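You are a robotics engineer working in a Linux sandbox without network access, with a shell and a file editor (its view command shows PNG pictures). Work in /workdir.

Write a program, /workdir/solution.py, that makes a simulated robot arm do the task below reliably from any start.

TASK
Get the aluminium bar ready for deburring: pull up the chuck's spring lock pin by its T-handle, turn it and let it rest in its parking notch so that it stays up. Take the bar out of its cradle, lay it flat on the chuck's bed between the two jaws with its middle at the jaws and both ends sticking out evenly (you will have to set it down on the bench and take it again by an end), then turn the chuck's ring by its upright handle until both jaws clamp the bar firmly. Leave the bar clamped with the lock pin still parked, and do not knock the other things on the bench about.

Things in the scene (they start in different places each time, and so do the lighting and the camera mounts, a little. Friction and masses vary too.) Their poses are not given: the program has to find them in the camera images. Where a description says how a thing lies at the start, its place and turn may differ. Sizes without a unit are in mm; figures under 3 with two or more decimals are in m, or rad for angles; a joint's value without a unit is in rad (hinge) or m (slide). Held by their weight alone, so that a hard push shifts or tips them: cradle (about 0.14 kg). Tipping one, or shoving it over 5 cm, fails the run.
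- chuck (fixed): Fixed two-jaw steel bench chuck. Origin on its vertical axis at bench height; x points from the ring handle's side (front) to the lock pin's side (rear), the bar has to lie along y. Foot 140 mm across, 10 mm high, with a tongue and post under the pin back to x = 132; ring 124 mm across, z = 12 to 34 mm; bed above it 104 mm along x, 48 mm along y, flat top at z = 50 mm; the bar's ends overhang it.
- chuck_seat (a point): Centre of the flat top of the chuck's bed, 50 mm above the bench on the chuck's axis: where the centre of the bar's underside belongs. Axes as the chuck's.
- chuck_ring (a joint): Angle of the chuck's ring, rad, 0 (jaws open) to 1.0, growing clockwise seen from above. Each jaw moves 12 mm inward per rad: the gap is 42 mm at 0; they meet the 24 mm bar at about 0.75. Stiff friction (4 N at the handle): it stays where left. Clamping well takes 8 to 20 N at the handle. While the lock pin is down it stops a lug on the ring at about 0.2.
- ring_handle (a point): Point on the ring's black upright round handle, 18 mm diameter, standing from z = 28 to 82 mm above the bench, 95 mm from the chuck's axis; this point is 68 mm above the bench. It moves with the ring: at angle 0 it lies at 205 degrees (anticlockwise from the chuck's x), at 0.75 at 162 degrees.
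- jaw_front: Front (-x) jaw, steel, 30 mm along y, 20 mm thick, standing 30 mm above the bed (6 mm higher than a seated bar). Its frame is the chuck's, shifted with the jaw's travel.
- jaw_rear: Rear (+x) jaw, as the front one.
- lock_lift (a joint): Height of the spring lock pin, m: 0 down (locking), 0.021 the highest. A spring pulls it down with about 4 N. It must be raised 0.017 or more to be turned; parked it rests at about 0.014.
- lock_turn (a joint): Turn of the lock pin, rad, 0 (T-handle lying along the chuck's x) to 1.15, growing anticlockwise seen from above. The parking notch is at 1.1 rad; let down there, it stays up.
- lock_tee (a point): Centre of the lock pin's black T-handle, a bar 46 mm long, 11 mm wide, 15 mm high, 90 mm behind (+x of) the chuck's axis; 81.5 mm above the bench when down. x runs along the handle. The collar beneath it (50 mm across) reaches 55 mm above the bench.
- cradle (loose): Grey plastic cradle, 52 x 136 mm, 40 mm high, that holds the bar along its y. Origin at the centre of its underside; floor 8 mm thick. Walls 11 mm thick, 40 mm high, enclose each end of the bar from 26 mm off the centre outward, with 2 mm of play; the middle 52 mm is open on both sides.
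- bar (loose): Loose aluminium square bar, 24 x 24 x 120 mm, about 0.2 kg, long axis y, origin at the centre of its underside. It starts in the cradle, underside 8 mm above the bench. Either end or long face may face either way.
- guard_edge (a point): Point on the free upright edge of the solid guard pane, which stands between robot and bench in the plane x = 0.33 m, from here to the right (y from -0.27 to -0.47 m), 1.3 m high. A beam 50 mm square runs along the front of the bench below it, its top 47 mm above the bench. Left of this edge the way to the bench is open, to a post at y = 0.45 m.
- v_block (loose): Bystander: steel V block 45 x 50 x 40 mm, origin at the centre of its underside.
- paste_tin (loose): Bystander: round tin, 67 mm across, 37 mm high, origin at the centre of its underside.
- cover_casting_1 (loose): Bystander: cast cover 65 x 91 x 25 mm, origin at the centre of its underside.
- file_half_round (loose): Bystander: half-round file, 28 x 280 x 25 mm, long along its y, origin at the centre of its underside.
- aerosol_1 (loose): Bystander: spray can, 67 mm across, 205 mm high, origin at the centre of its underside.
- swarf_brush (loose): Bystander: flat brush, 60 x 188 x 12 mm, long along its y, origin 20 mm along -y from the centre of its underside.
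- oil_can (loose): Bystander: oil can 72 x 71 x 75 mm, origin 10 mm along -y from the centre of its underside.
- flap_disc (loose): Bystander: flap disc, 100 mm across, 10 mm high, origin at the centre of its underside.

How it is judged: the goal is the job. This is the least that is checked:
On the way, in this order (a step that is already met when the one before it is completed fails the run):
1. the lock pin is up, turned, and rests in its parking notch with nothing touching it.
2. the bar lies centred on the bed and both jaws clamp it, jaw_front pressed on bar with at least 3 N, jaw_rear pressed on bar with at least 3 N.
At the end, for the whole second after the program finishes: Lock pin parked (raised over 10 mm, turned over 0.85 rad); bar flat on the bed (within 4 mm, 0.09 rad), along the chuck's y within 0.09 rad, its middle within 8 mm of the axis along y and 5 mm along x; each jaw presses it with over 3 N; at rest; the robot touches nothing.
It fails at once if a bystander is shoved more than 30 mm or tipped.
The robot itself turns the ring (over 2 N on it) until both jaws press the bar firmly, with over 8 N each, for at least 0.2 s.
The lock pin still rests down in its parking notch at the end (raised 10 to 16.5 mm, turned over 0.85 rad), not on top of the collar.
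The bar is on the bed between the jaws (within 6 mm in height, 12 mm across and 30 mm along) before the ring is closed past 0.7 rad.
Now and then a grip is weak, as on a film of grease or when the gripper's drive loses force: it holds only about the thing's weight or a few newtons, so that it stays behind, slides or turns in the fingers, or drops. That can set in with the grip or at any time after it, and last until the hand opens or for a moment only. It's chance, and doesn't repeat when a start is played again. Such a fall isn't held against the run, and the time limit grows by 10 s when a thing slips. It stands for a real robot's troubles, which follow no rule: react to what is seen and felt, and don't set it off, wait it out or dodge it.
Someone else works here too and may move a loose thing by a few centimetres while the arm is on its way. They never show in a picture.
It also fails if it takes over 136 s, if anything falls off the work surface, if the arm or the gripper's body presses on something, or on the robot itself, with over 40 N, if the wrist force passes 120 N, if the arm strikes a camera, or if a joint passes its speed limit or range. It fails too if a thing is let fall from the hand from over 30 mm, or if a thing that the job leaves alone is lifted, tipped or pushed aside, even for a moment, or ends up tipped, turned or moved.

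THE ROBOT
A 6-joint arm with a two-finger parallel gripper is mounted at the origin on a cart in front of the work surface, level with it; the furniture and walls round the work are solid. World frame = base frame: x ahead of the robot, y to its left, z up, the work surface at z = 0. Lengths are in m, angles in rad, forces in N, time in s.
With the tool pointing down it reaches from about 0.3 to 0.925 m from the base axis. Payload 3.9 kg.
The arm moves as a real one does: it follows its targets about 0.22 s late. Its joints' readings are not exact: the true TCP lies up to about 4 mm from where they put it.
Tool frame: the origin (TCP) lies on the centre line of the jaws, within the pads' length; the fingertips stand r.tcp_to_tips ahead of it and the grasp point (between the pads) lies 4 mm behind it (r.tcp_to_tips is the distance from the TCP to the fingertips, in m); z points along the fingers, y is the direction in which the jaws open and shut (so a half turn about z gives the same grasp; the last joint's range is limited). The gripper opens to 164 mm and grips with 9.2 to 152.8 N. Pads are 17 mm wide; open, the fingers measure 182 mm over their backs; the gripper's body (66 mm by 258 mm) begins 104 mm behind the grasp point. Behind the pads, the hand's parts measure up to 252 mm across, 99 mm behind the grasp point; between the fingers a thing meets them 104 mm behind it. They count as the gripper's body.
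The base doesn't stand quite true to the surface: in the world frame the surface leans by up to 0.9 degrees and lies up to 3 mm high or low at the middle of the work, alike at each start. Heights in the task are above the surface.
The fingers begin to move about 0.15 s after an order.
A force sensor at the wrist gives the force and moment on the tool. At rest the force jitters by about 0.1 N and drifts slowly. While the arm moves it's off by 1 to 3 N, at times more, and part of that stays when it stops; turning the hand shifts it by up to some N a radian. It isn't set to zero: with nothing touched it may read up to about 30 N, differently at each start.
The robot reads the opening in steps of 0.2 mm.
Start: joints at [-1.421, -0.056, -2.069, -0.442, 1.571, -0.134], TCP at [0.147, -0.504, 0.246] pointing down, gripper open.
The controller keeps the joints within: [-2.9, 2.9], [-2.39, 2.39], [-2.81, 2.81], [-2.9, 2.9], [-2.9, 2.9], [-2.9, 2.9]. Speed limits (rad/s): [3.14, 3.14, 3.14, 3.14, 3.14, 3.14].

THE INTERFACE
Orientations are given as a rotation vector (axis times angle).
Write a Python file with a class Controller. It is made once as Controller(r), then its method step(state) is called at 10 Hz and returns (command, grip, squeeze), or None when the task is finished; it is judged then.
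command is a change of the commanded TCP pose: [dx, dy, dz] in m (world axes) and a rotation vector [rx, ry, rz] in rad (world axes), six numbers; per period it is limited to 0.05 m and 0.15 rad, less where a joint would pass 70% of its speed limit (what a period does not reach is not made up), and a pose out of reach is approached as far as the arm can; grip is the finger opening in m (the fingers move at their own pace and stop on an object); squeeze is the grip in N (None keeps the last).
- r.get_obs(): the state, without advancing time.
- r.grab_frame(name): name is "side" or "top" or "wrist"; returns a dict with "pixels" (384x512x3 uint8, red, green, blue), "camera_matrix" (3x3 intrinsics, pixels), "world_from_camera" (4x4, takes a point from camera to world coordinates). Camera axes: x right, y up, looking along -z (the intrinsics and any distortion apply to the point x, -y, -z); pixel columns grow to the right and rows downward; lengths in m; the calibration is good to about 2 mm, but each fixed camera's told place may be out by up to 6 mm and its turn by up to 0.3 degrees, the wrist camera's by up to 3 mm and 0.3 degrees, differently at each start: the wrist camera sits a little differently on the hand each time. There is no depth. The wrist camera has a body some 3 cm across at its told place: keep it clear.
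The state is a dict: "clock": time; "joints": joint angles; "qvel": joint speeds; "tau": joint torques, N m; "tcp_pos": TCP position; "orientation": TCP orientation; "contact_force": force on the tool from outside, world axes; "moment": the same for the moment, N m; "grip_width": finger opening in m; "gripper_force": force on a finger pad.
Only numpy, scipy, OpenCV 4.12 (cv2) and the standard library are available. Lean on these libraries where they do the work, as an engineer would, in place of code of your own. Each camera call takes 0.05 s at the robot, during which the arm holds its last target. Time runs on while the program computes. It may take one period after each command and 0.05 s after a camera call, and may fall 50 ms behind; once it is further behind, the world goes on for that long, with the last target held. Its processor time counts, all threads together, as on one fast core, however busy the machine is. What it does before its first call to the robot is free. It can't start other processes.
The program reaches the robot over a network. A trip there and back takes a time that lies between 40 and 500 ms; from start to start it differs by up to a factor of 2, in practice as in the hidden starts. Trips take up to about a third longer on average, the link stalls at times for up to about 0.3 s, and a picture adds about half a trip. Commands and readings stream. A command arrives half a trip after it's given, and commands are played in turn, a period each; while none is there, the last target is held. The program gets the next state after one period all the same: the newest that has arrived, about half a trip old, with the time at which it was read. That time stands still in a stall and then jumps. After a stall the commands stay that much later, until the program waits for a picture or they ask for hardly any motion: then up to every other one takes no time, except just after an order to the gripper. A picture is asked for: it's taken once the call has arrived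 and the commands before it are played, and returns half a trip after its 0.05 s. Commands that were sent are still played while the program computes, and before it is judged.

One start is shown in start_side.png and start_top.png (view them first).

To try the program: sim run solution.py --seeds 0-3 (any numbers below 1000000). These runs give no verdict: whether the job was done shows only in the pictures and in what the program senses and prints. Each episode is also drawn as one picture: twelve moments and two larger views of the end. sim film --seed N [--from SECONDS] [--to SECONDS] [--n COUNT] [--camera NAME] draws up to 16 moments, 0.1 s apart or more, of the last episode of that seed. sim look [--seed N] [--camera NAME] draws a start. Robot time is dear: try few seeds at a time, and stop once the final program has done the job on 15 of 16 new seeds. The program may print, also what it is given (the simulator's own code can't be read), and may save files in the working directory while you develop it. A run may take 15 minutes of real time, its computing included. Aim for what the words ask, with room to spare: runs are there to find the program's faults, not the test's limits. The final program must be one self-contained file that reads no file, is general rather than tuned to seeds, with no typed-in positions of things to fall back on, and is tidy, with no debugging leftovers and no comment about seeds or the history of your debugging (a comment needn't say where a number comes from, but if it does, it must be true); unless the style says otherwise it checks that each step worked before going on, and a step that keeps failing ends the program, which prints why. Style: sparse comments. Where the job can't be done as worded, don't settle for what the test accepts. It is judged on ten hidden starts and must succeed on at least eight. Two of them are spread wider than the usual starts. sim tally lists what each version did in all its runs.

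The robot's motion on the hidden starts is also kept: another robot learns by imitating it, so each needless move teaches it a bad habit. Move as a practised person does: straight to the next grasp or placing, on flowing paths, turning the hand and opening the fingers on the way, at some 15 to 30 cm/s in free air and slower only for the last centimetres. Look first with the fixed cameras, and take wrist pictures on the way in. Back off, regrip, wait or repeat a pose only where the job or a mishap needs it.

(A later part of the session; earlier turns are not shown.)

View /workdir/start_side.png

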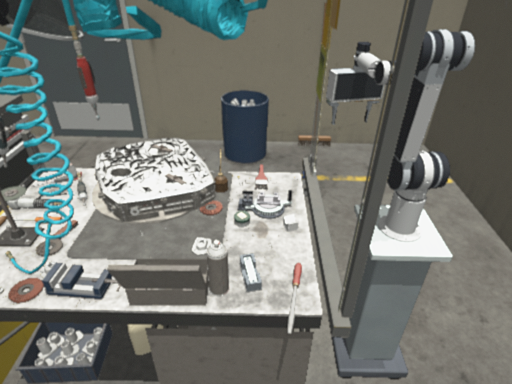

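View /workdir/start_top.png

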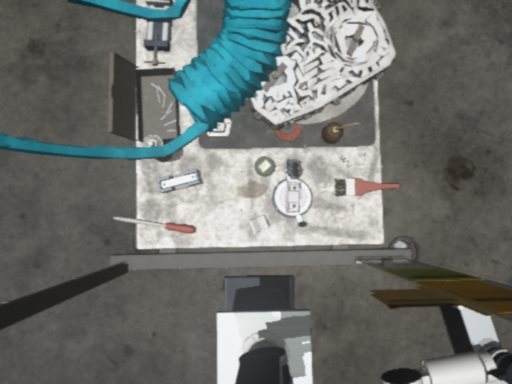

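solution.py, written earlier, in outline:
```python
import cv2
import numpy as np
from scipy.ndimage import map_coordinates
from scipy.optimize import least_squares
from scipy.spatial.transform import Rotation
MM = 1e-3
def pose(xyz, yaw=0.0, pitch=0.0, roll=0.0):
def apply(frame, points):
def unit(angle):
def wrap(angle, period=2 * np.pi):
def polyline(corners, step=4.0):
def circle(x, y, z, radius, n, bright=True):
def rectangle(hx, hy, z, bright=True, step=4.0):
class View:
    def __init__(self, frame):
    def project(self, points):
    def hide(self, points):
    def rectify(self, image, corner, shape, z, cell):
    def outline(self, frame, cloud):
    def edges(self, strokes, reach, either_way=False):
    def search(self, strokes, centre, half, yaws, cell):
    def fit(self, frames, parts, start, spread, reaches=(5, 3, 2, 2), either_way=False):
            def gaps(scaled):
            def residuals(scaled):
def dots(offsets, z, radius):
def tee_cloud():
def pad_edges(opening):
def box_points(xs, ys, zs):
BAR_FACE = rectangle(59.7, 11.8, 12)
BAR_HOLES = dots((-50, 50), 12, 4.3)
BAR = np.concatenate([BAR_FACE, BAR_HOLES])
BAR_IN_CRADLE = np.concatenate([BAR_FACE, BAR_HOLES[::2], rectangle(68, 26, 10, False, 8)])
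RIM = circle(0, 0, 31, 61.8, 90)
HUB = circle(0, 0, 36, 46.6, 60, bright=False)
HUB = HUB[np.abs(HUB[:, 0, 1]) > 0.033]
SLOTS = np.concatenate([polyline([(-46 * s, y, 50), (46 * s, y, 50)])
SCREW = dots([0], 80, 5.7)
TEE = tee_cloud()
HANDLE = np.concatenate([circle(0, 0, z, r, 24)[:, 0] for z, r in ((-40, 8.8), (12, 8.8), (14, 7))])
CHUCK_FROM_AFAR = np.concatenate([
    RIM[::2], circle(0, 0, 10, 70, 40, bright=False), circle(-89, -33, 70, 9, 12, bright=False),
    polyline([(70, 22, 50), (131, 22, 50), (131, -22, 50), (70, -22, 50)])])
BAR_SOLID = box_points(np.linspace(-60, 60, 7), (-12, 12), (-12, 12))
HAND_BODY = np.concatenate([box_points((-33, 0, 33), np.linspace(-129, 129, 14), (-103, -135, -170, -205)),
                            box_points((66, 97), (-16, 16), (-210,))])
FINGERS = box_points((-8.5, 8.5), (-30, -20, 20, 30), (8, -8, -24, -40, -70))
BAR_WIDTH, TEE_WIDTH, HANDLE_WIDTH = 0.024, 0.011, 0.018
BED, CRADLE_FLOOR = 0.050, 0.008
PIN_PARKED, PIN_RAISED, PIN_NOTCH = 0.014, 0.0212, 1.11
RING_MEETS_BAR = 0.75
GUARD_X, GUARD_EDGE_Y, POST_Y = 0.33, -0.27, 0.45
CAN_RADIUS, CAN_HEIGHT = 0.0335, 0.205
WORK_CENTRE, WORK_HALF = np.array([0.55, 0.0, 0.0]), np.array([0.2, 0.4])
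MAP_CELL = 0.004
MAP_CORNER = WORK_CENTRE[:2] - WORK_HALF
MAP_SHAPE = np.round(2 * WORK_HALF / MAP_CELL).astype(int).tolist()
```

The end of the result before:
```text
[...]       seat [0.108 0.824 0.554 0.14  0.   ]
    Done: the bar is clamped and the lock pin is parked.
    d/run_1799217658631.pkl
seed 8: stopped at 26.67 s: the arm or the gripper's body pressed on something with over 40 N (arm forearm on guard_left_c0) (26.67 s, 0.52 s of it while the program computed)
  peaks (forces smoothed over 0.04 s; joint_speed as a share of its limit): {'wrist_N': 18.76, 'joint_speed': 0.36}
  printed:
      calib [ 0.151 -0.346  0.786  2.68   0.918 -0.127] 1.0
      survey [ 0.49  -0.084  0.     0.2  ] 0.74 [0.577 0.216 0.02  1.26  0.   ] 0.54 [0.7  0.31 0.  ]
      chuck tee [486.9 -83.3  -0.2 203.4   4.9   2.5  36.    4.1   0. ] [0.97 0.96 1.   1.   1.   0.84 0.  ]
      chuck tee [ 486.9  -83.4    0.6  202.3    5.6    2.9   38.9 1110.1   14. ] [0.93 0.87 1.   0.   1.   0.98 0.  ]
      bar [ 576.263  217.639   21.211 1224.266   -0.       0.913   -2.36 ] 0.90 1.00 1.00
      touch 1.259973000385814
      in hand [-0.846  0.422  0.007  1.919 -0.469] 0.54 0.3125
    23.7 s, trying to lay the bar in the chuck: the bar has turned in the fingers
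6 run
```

```bash
cd /workdir; sim film --seed 162 --from 15.9 --to 16.9 --n 9 --camera wrist; sim film --seed 8 --from 22.5 --to 26.7 --n 6 --camera top;  sim film --seed 8 --from 22.5 --to 26.7 --n 6 --camera wrist; sim film --seed 8 --from 22.5 --to 26.7 --n 6 --camera side; python3 -c "
import cv2,glob,os
f=sorted(glob.glob('pics/part*'),key=os.path.getmtime)[-4:];I=[cv2.imread(x) for x in f];cv2.imwrite('b.png',I[0]);cv2.imwrite('a.png',cv2.vconcat(I[1:]))"
```

View /workdir/a.png

View /workdir/b.png

```text
picture: /workdir/pics/part_2_162.png
picture: /workdir/pics/part_3_8.png
picture: /workdir/pics/part_4_8.png
picture: /workdir/pics/part_5_8.png
```

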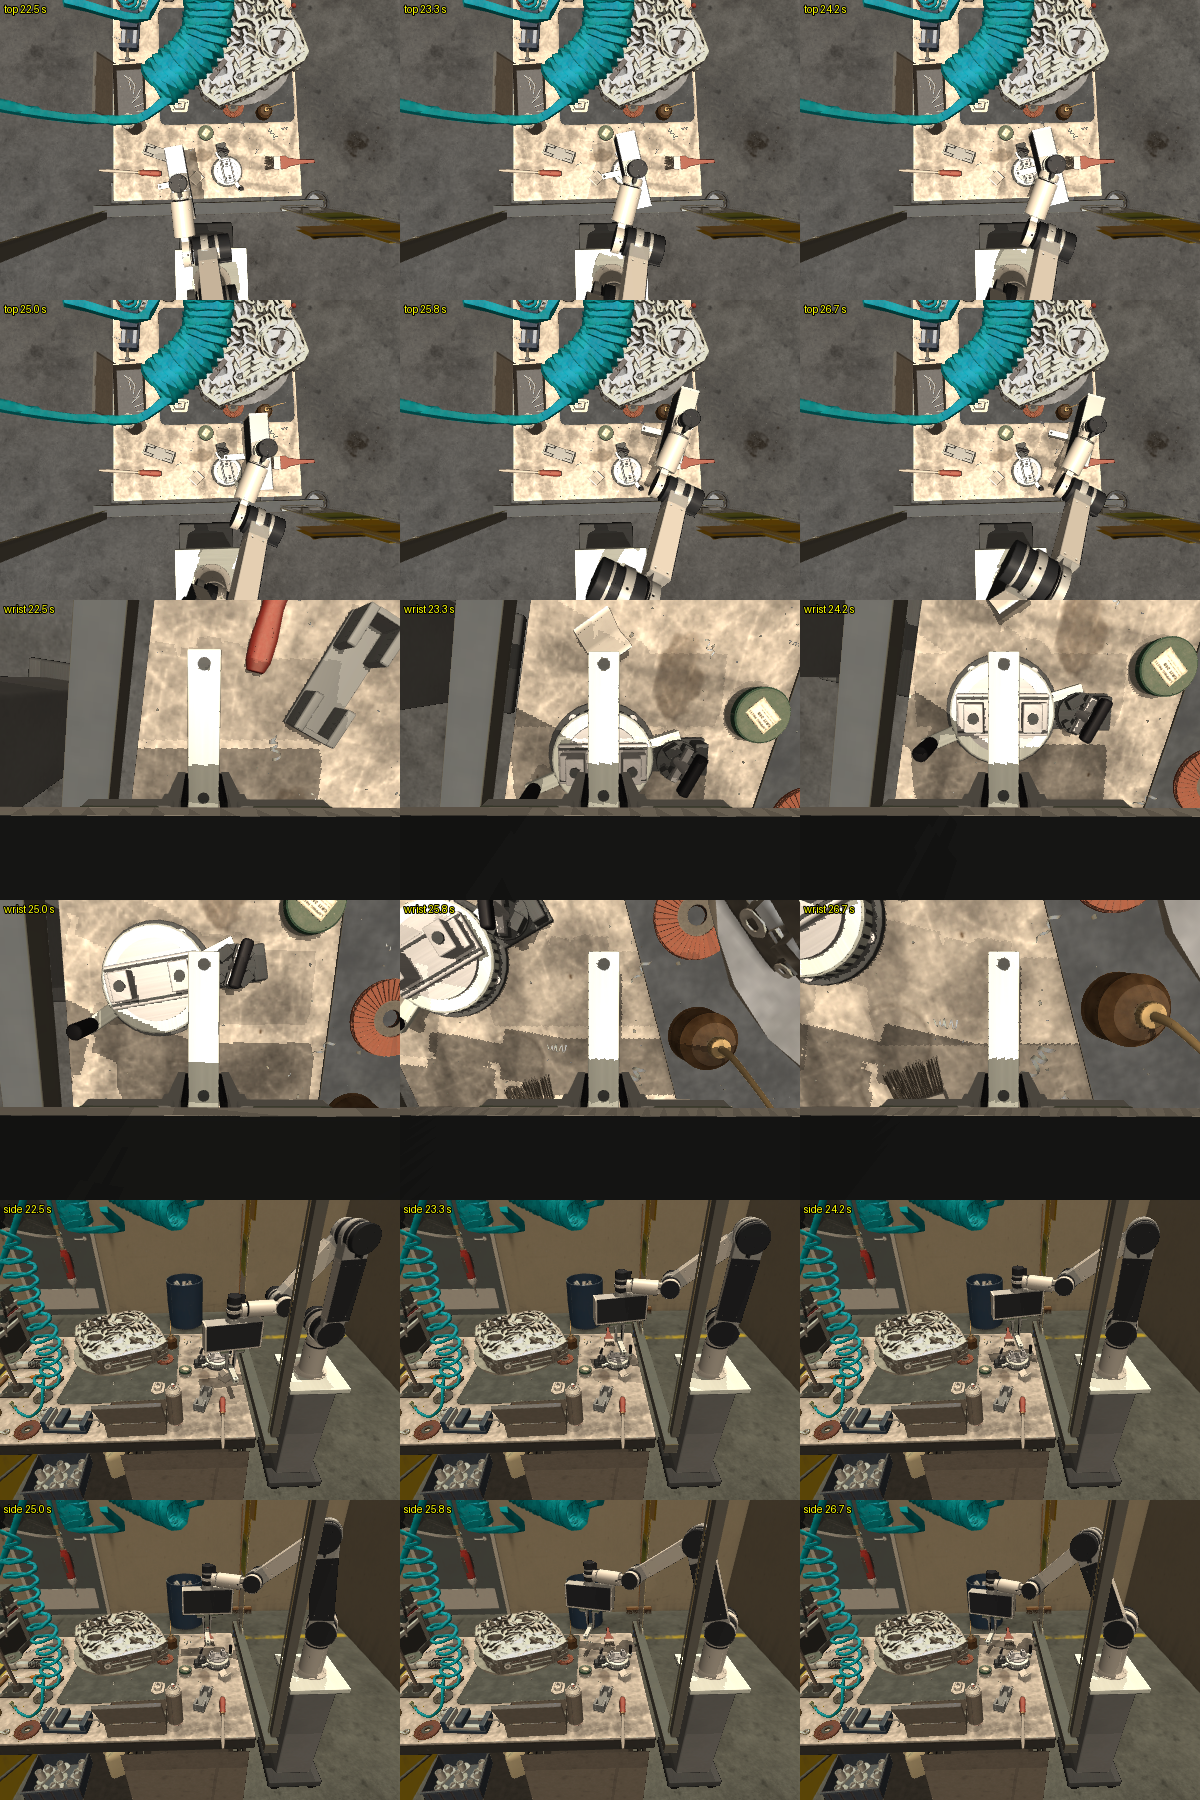

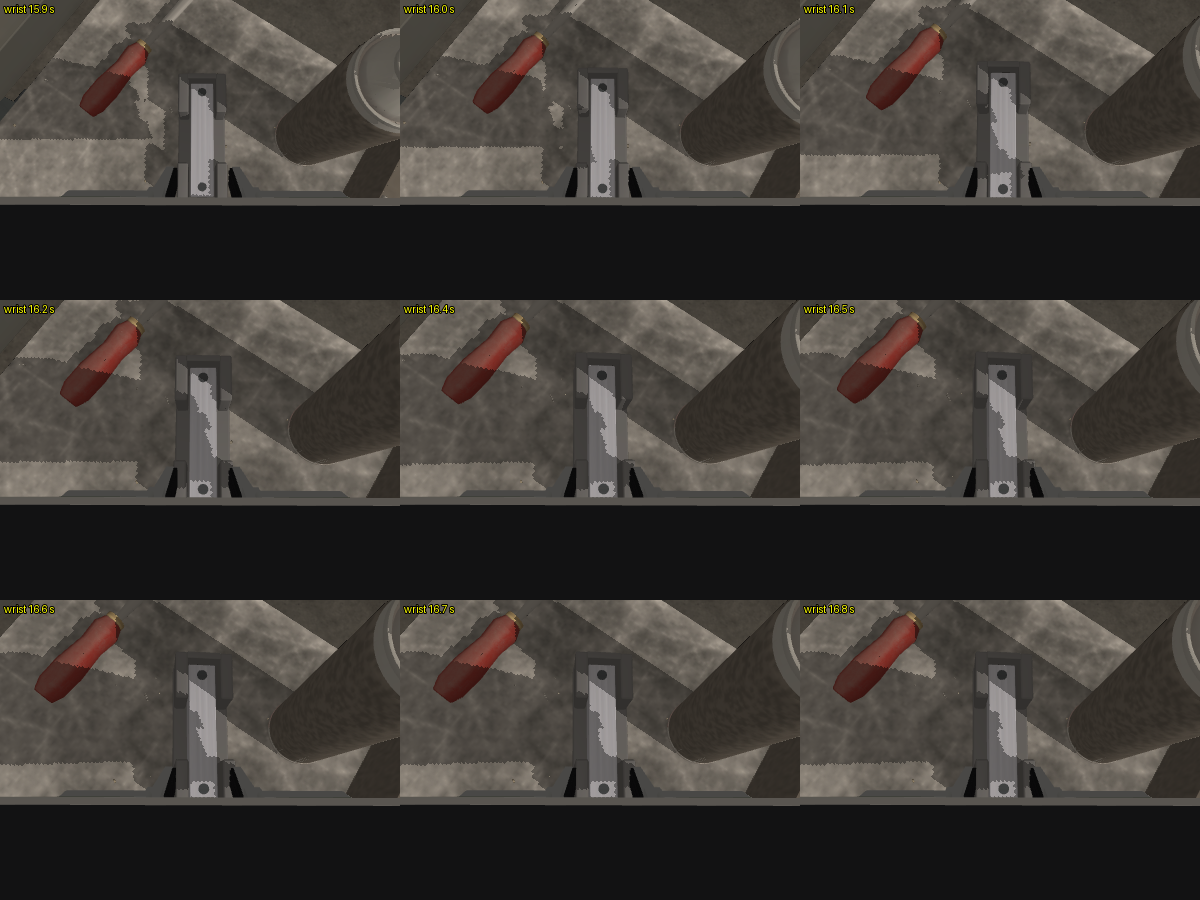

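```bash
cd /workdir; cat > fk.py <<'E'
from solution import *
import pickle,glob
np.set_printoptions(precision=4,suppress=True)
Q=[];Pp=[];Rr=[]
for f in sorted(glob.glob('d/run_*')):
    for st,*_ in pickle.load(open(f,'rb'))[0][::5]: Q.append(st['joints']);Pp.append(st['tcp_pos']);Rr.append(Rotation.from_rotvec(st['orientation']).as_matrix())
Q,Pp,Rr=map(np.array,(Q,Pp,Rr));Z=Rr[:,:,2]
def fk(p,Q,Z):
    d1,a1,L2,L3,L4,off,Lt,o3,o4=p;q=Q.T
    a2=q[1];a3=a2-q[2]+o3;a4=a3+q[3]+o4
    e=np.c_[np.cos(q[0]),np.sin(q[0]),0*a2];n=np.c_[-e[:,1],e[:,0],0*a2];z=np.array([0,0,1.])
    d=lambda a:np.sin(a)[:,None]*e+np.cos(a)[:,None]*z
    S=d1*z+a1*e;E=S+L2*d(a2);W=E+L3*d(a3);H=W+L4*d(a4)+off*n
    return S,E,W,H,H+Lt*Z,n
s=least_squares(lambda p:(fk(p,Q,Z)[4]-Pp).ravel(),[.25,0,.45,.4,.2,.07,.33,0,0]);print(s.x,abs(s.fun).max())
L,P=pickle.load(open('d/p2.pkl','rb'));out=[]
for i in (22,21):
    n,f,o,*_=P[i];v=View(f);S,E,W,H,T,nn=fk(s.x,o['joints'][None],Rotation.from_rotvec(o['orientation']).as_matrix()[None,:,2]);print(S,E,W,H,T)
    im=cv2.resize(f['pixels'][:,:,::-1],None,fx=4,fy=4,interpolation=cv2.INTER_CUBIC)
    for A in (E,(E+W)/2,.2*E+.8*W,W,H-s.x[5]*nn):
        for k in range(-6,7): cv2.circle(im,tuple(np.int32(v.project(A[0]+nn[0]*k*.02)*4+2).tolist()),5 if k==0 else 3,(0,0,255),-1)
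    out.append(im[600:,700:1500] if i==22 else im[:936,1000:1800])
cv2.imwrite('a.png',cv2.hconcat(out))
E
python3 fk.py
```

View /workdir/a.png

```text
[ 0.2735 -0.      0.423   0.3556  0.2227  0.0702  0.2973 -0.      0.    ] 4.440892098500626e-16
[[-0.      0.      0.2735]] [[ 0.0709 -0.002   0.6905]] [[ 0.3303 -0.0092  0.4474]] [[0.5548 0.0549 0.4476]] [[0.555  0.0548 0.1503]]
[[-0.      0.      0.2735]] [[ 0.0709 -0.002   0.6905]] [[ 0.3303 -0.0092  0.4474]] [[0.5548 0.0549 0.4476]] [[0.555  0.0548 0.1503]]
```

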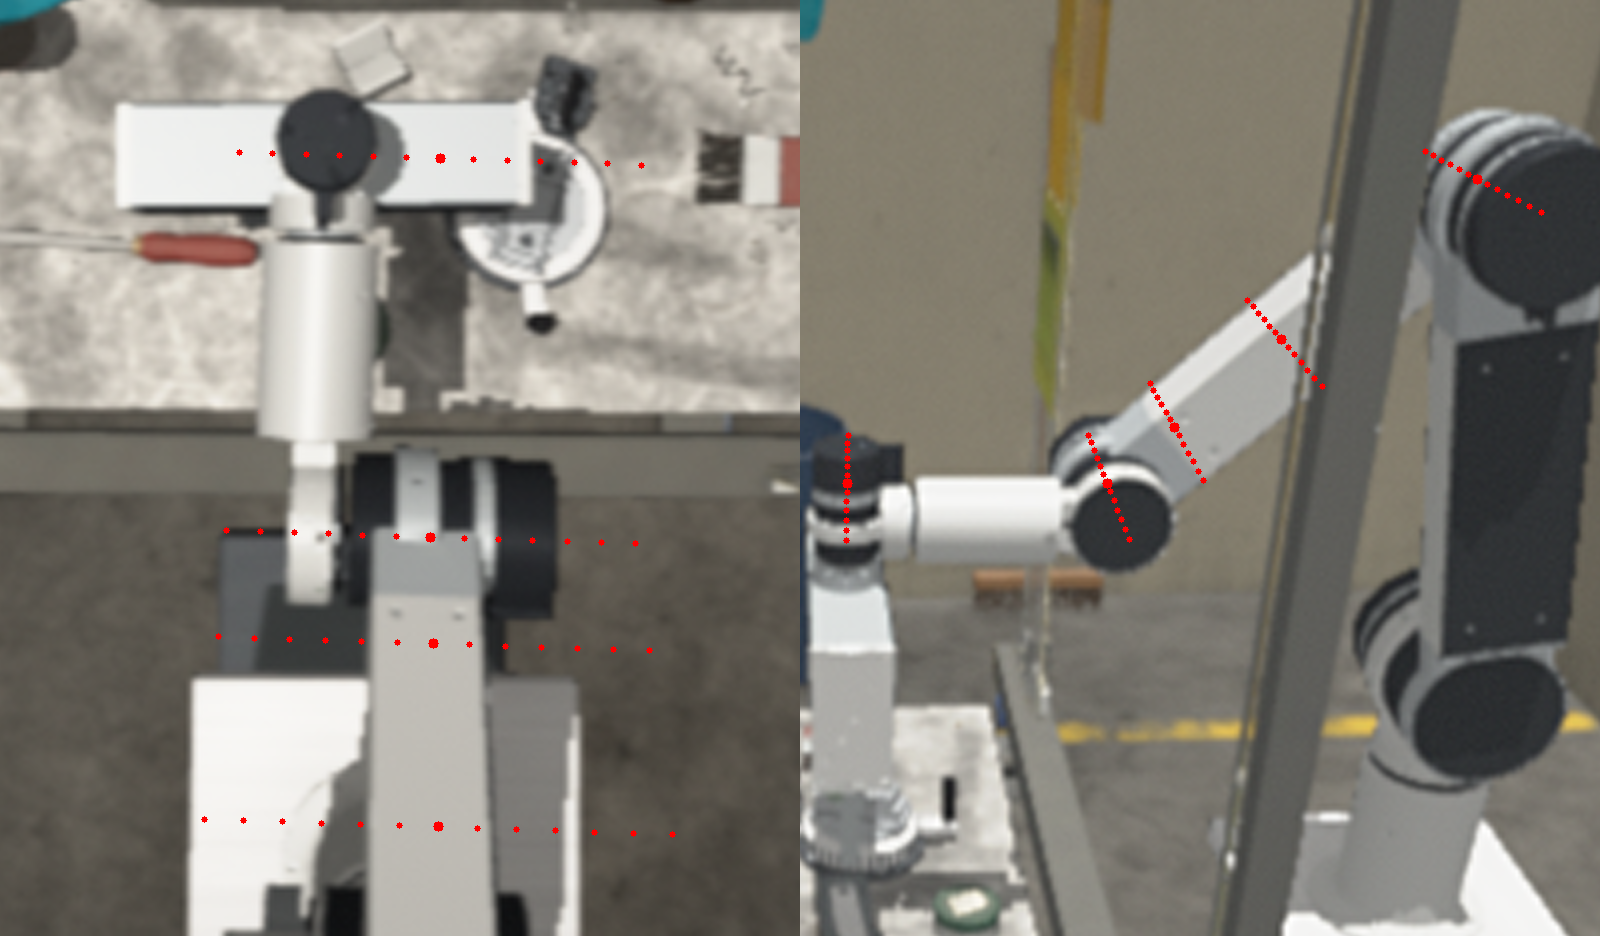

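```bash
cd /workdir; cat > rp.py <<'E'
from solution import *
import pickle,glob,io,contextlib
np.set_printoptions(precision=2,suppress=True,linewidth=200)
def views(f):
    L,P,X=pickle.load(open(f,'rb'));it=iter(P);cur=[L[0][0]]
    class R:
        def get_obs(s): return cur[0]
        def grab_frame(s,n): _,fr,cur[0]=next(it);return fr
    c=Controller(R())
    with contextlib.redirect_stdout(io.StringIO()): c.survey()
    out=[]
    for i in range(3,len(P)):
        v=c.look();v.w=c.state['grip_width'];out.append(v)
    return c,out
def draw(v,S,k=3):
    im=cv2.resize(np.uint8(255*(v.rgb[:,:,::-1]/255.)**.8*(.6+.4*v.clear[...,None])),None,fx=k,fy=k,interpolation=cv2.INTER_CUBIC)
    for u in v.project(S[:,0]): cv2.circle(im,tuple(np.int32((u+.5)*k).tolist()),1,(0,0,255),-1)
    return im
if __name__=='__main__':
  ims=[]
  for f in sorted(glob.glob('d/run_*'))[1:]:
    c,V=views(f)
    for v in V:
        if abs(v.w-.024)<.002:
            c.in_hand=pose((.042,0,.002),0,0,np.pi)
            try:c.check_in_hand(v)
            except Mishap: pass
            ims.append(draw(v,apply(v.tool@c.in_hand,BAR),4)[220:1140,880:1160])
  while len(ims)%6: ims.append(ims[0]*0)
  cv2.imwrite('a.png',cv2.vconcat([cv2.hconcat(ims[i:i+6]) for i in range(0,len(ims),6)]))
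E
python3 rp.py
```

View /workdir/a.png

```text
  in hand [ 3.63  0.49 -0.06  4.5   0.57] 0.8461538461538461 0.8421052631578947
  in hand [ 0.99 -0.04 -0.33 -4.53  1.97] 0.84 0.625
  in hand [ 1.18 -0.34  0.32 -1.37 -2.77] 0.84 0.9375
  in hand [ 2.32  0.1   0.27  1.14 -1.54] 0.88 1.0
  in hand [ 1.57  0.28  0.43 -0.41 -2.8 ] 0.82 0.875
  in hand [ 0.57  0.27  0.3   0.33 -1.78] 0.68 1.0
  in hand [ 0.45  0.1   0.51 -0.01 -3.27] 0.84 1.0
  in hand [ 0.78 -0.02  0.31  0.41 -1.63] 0.58 0.625
  in hand [ 0.26 -0.33  0.5  -2.6  -3.24] 0.24 1.0
  in hand [ 1.34  0.2   0.37  2.48 -2.28] 0.68 1.0
  in hand [ 0.47 -0.18  0.55 -1.4  -3.54] 0.84 1.0
```

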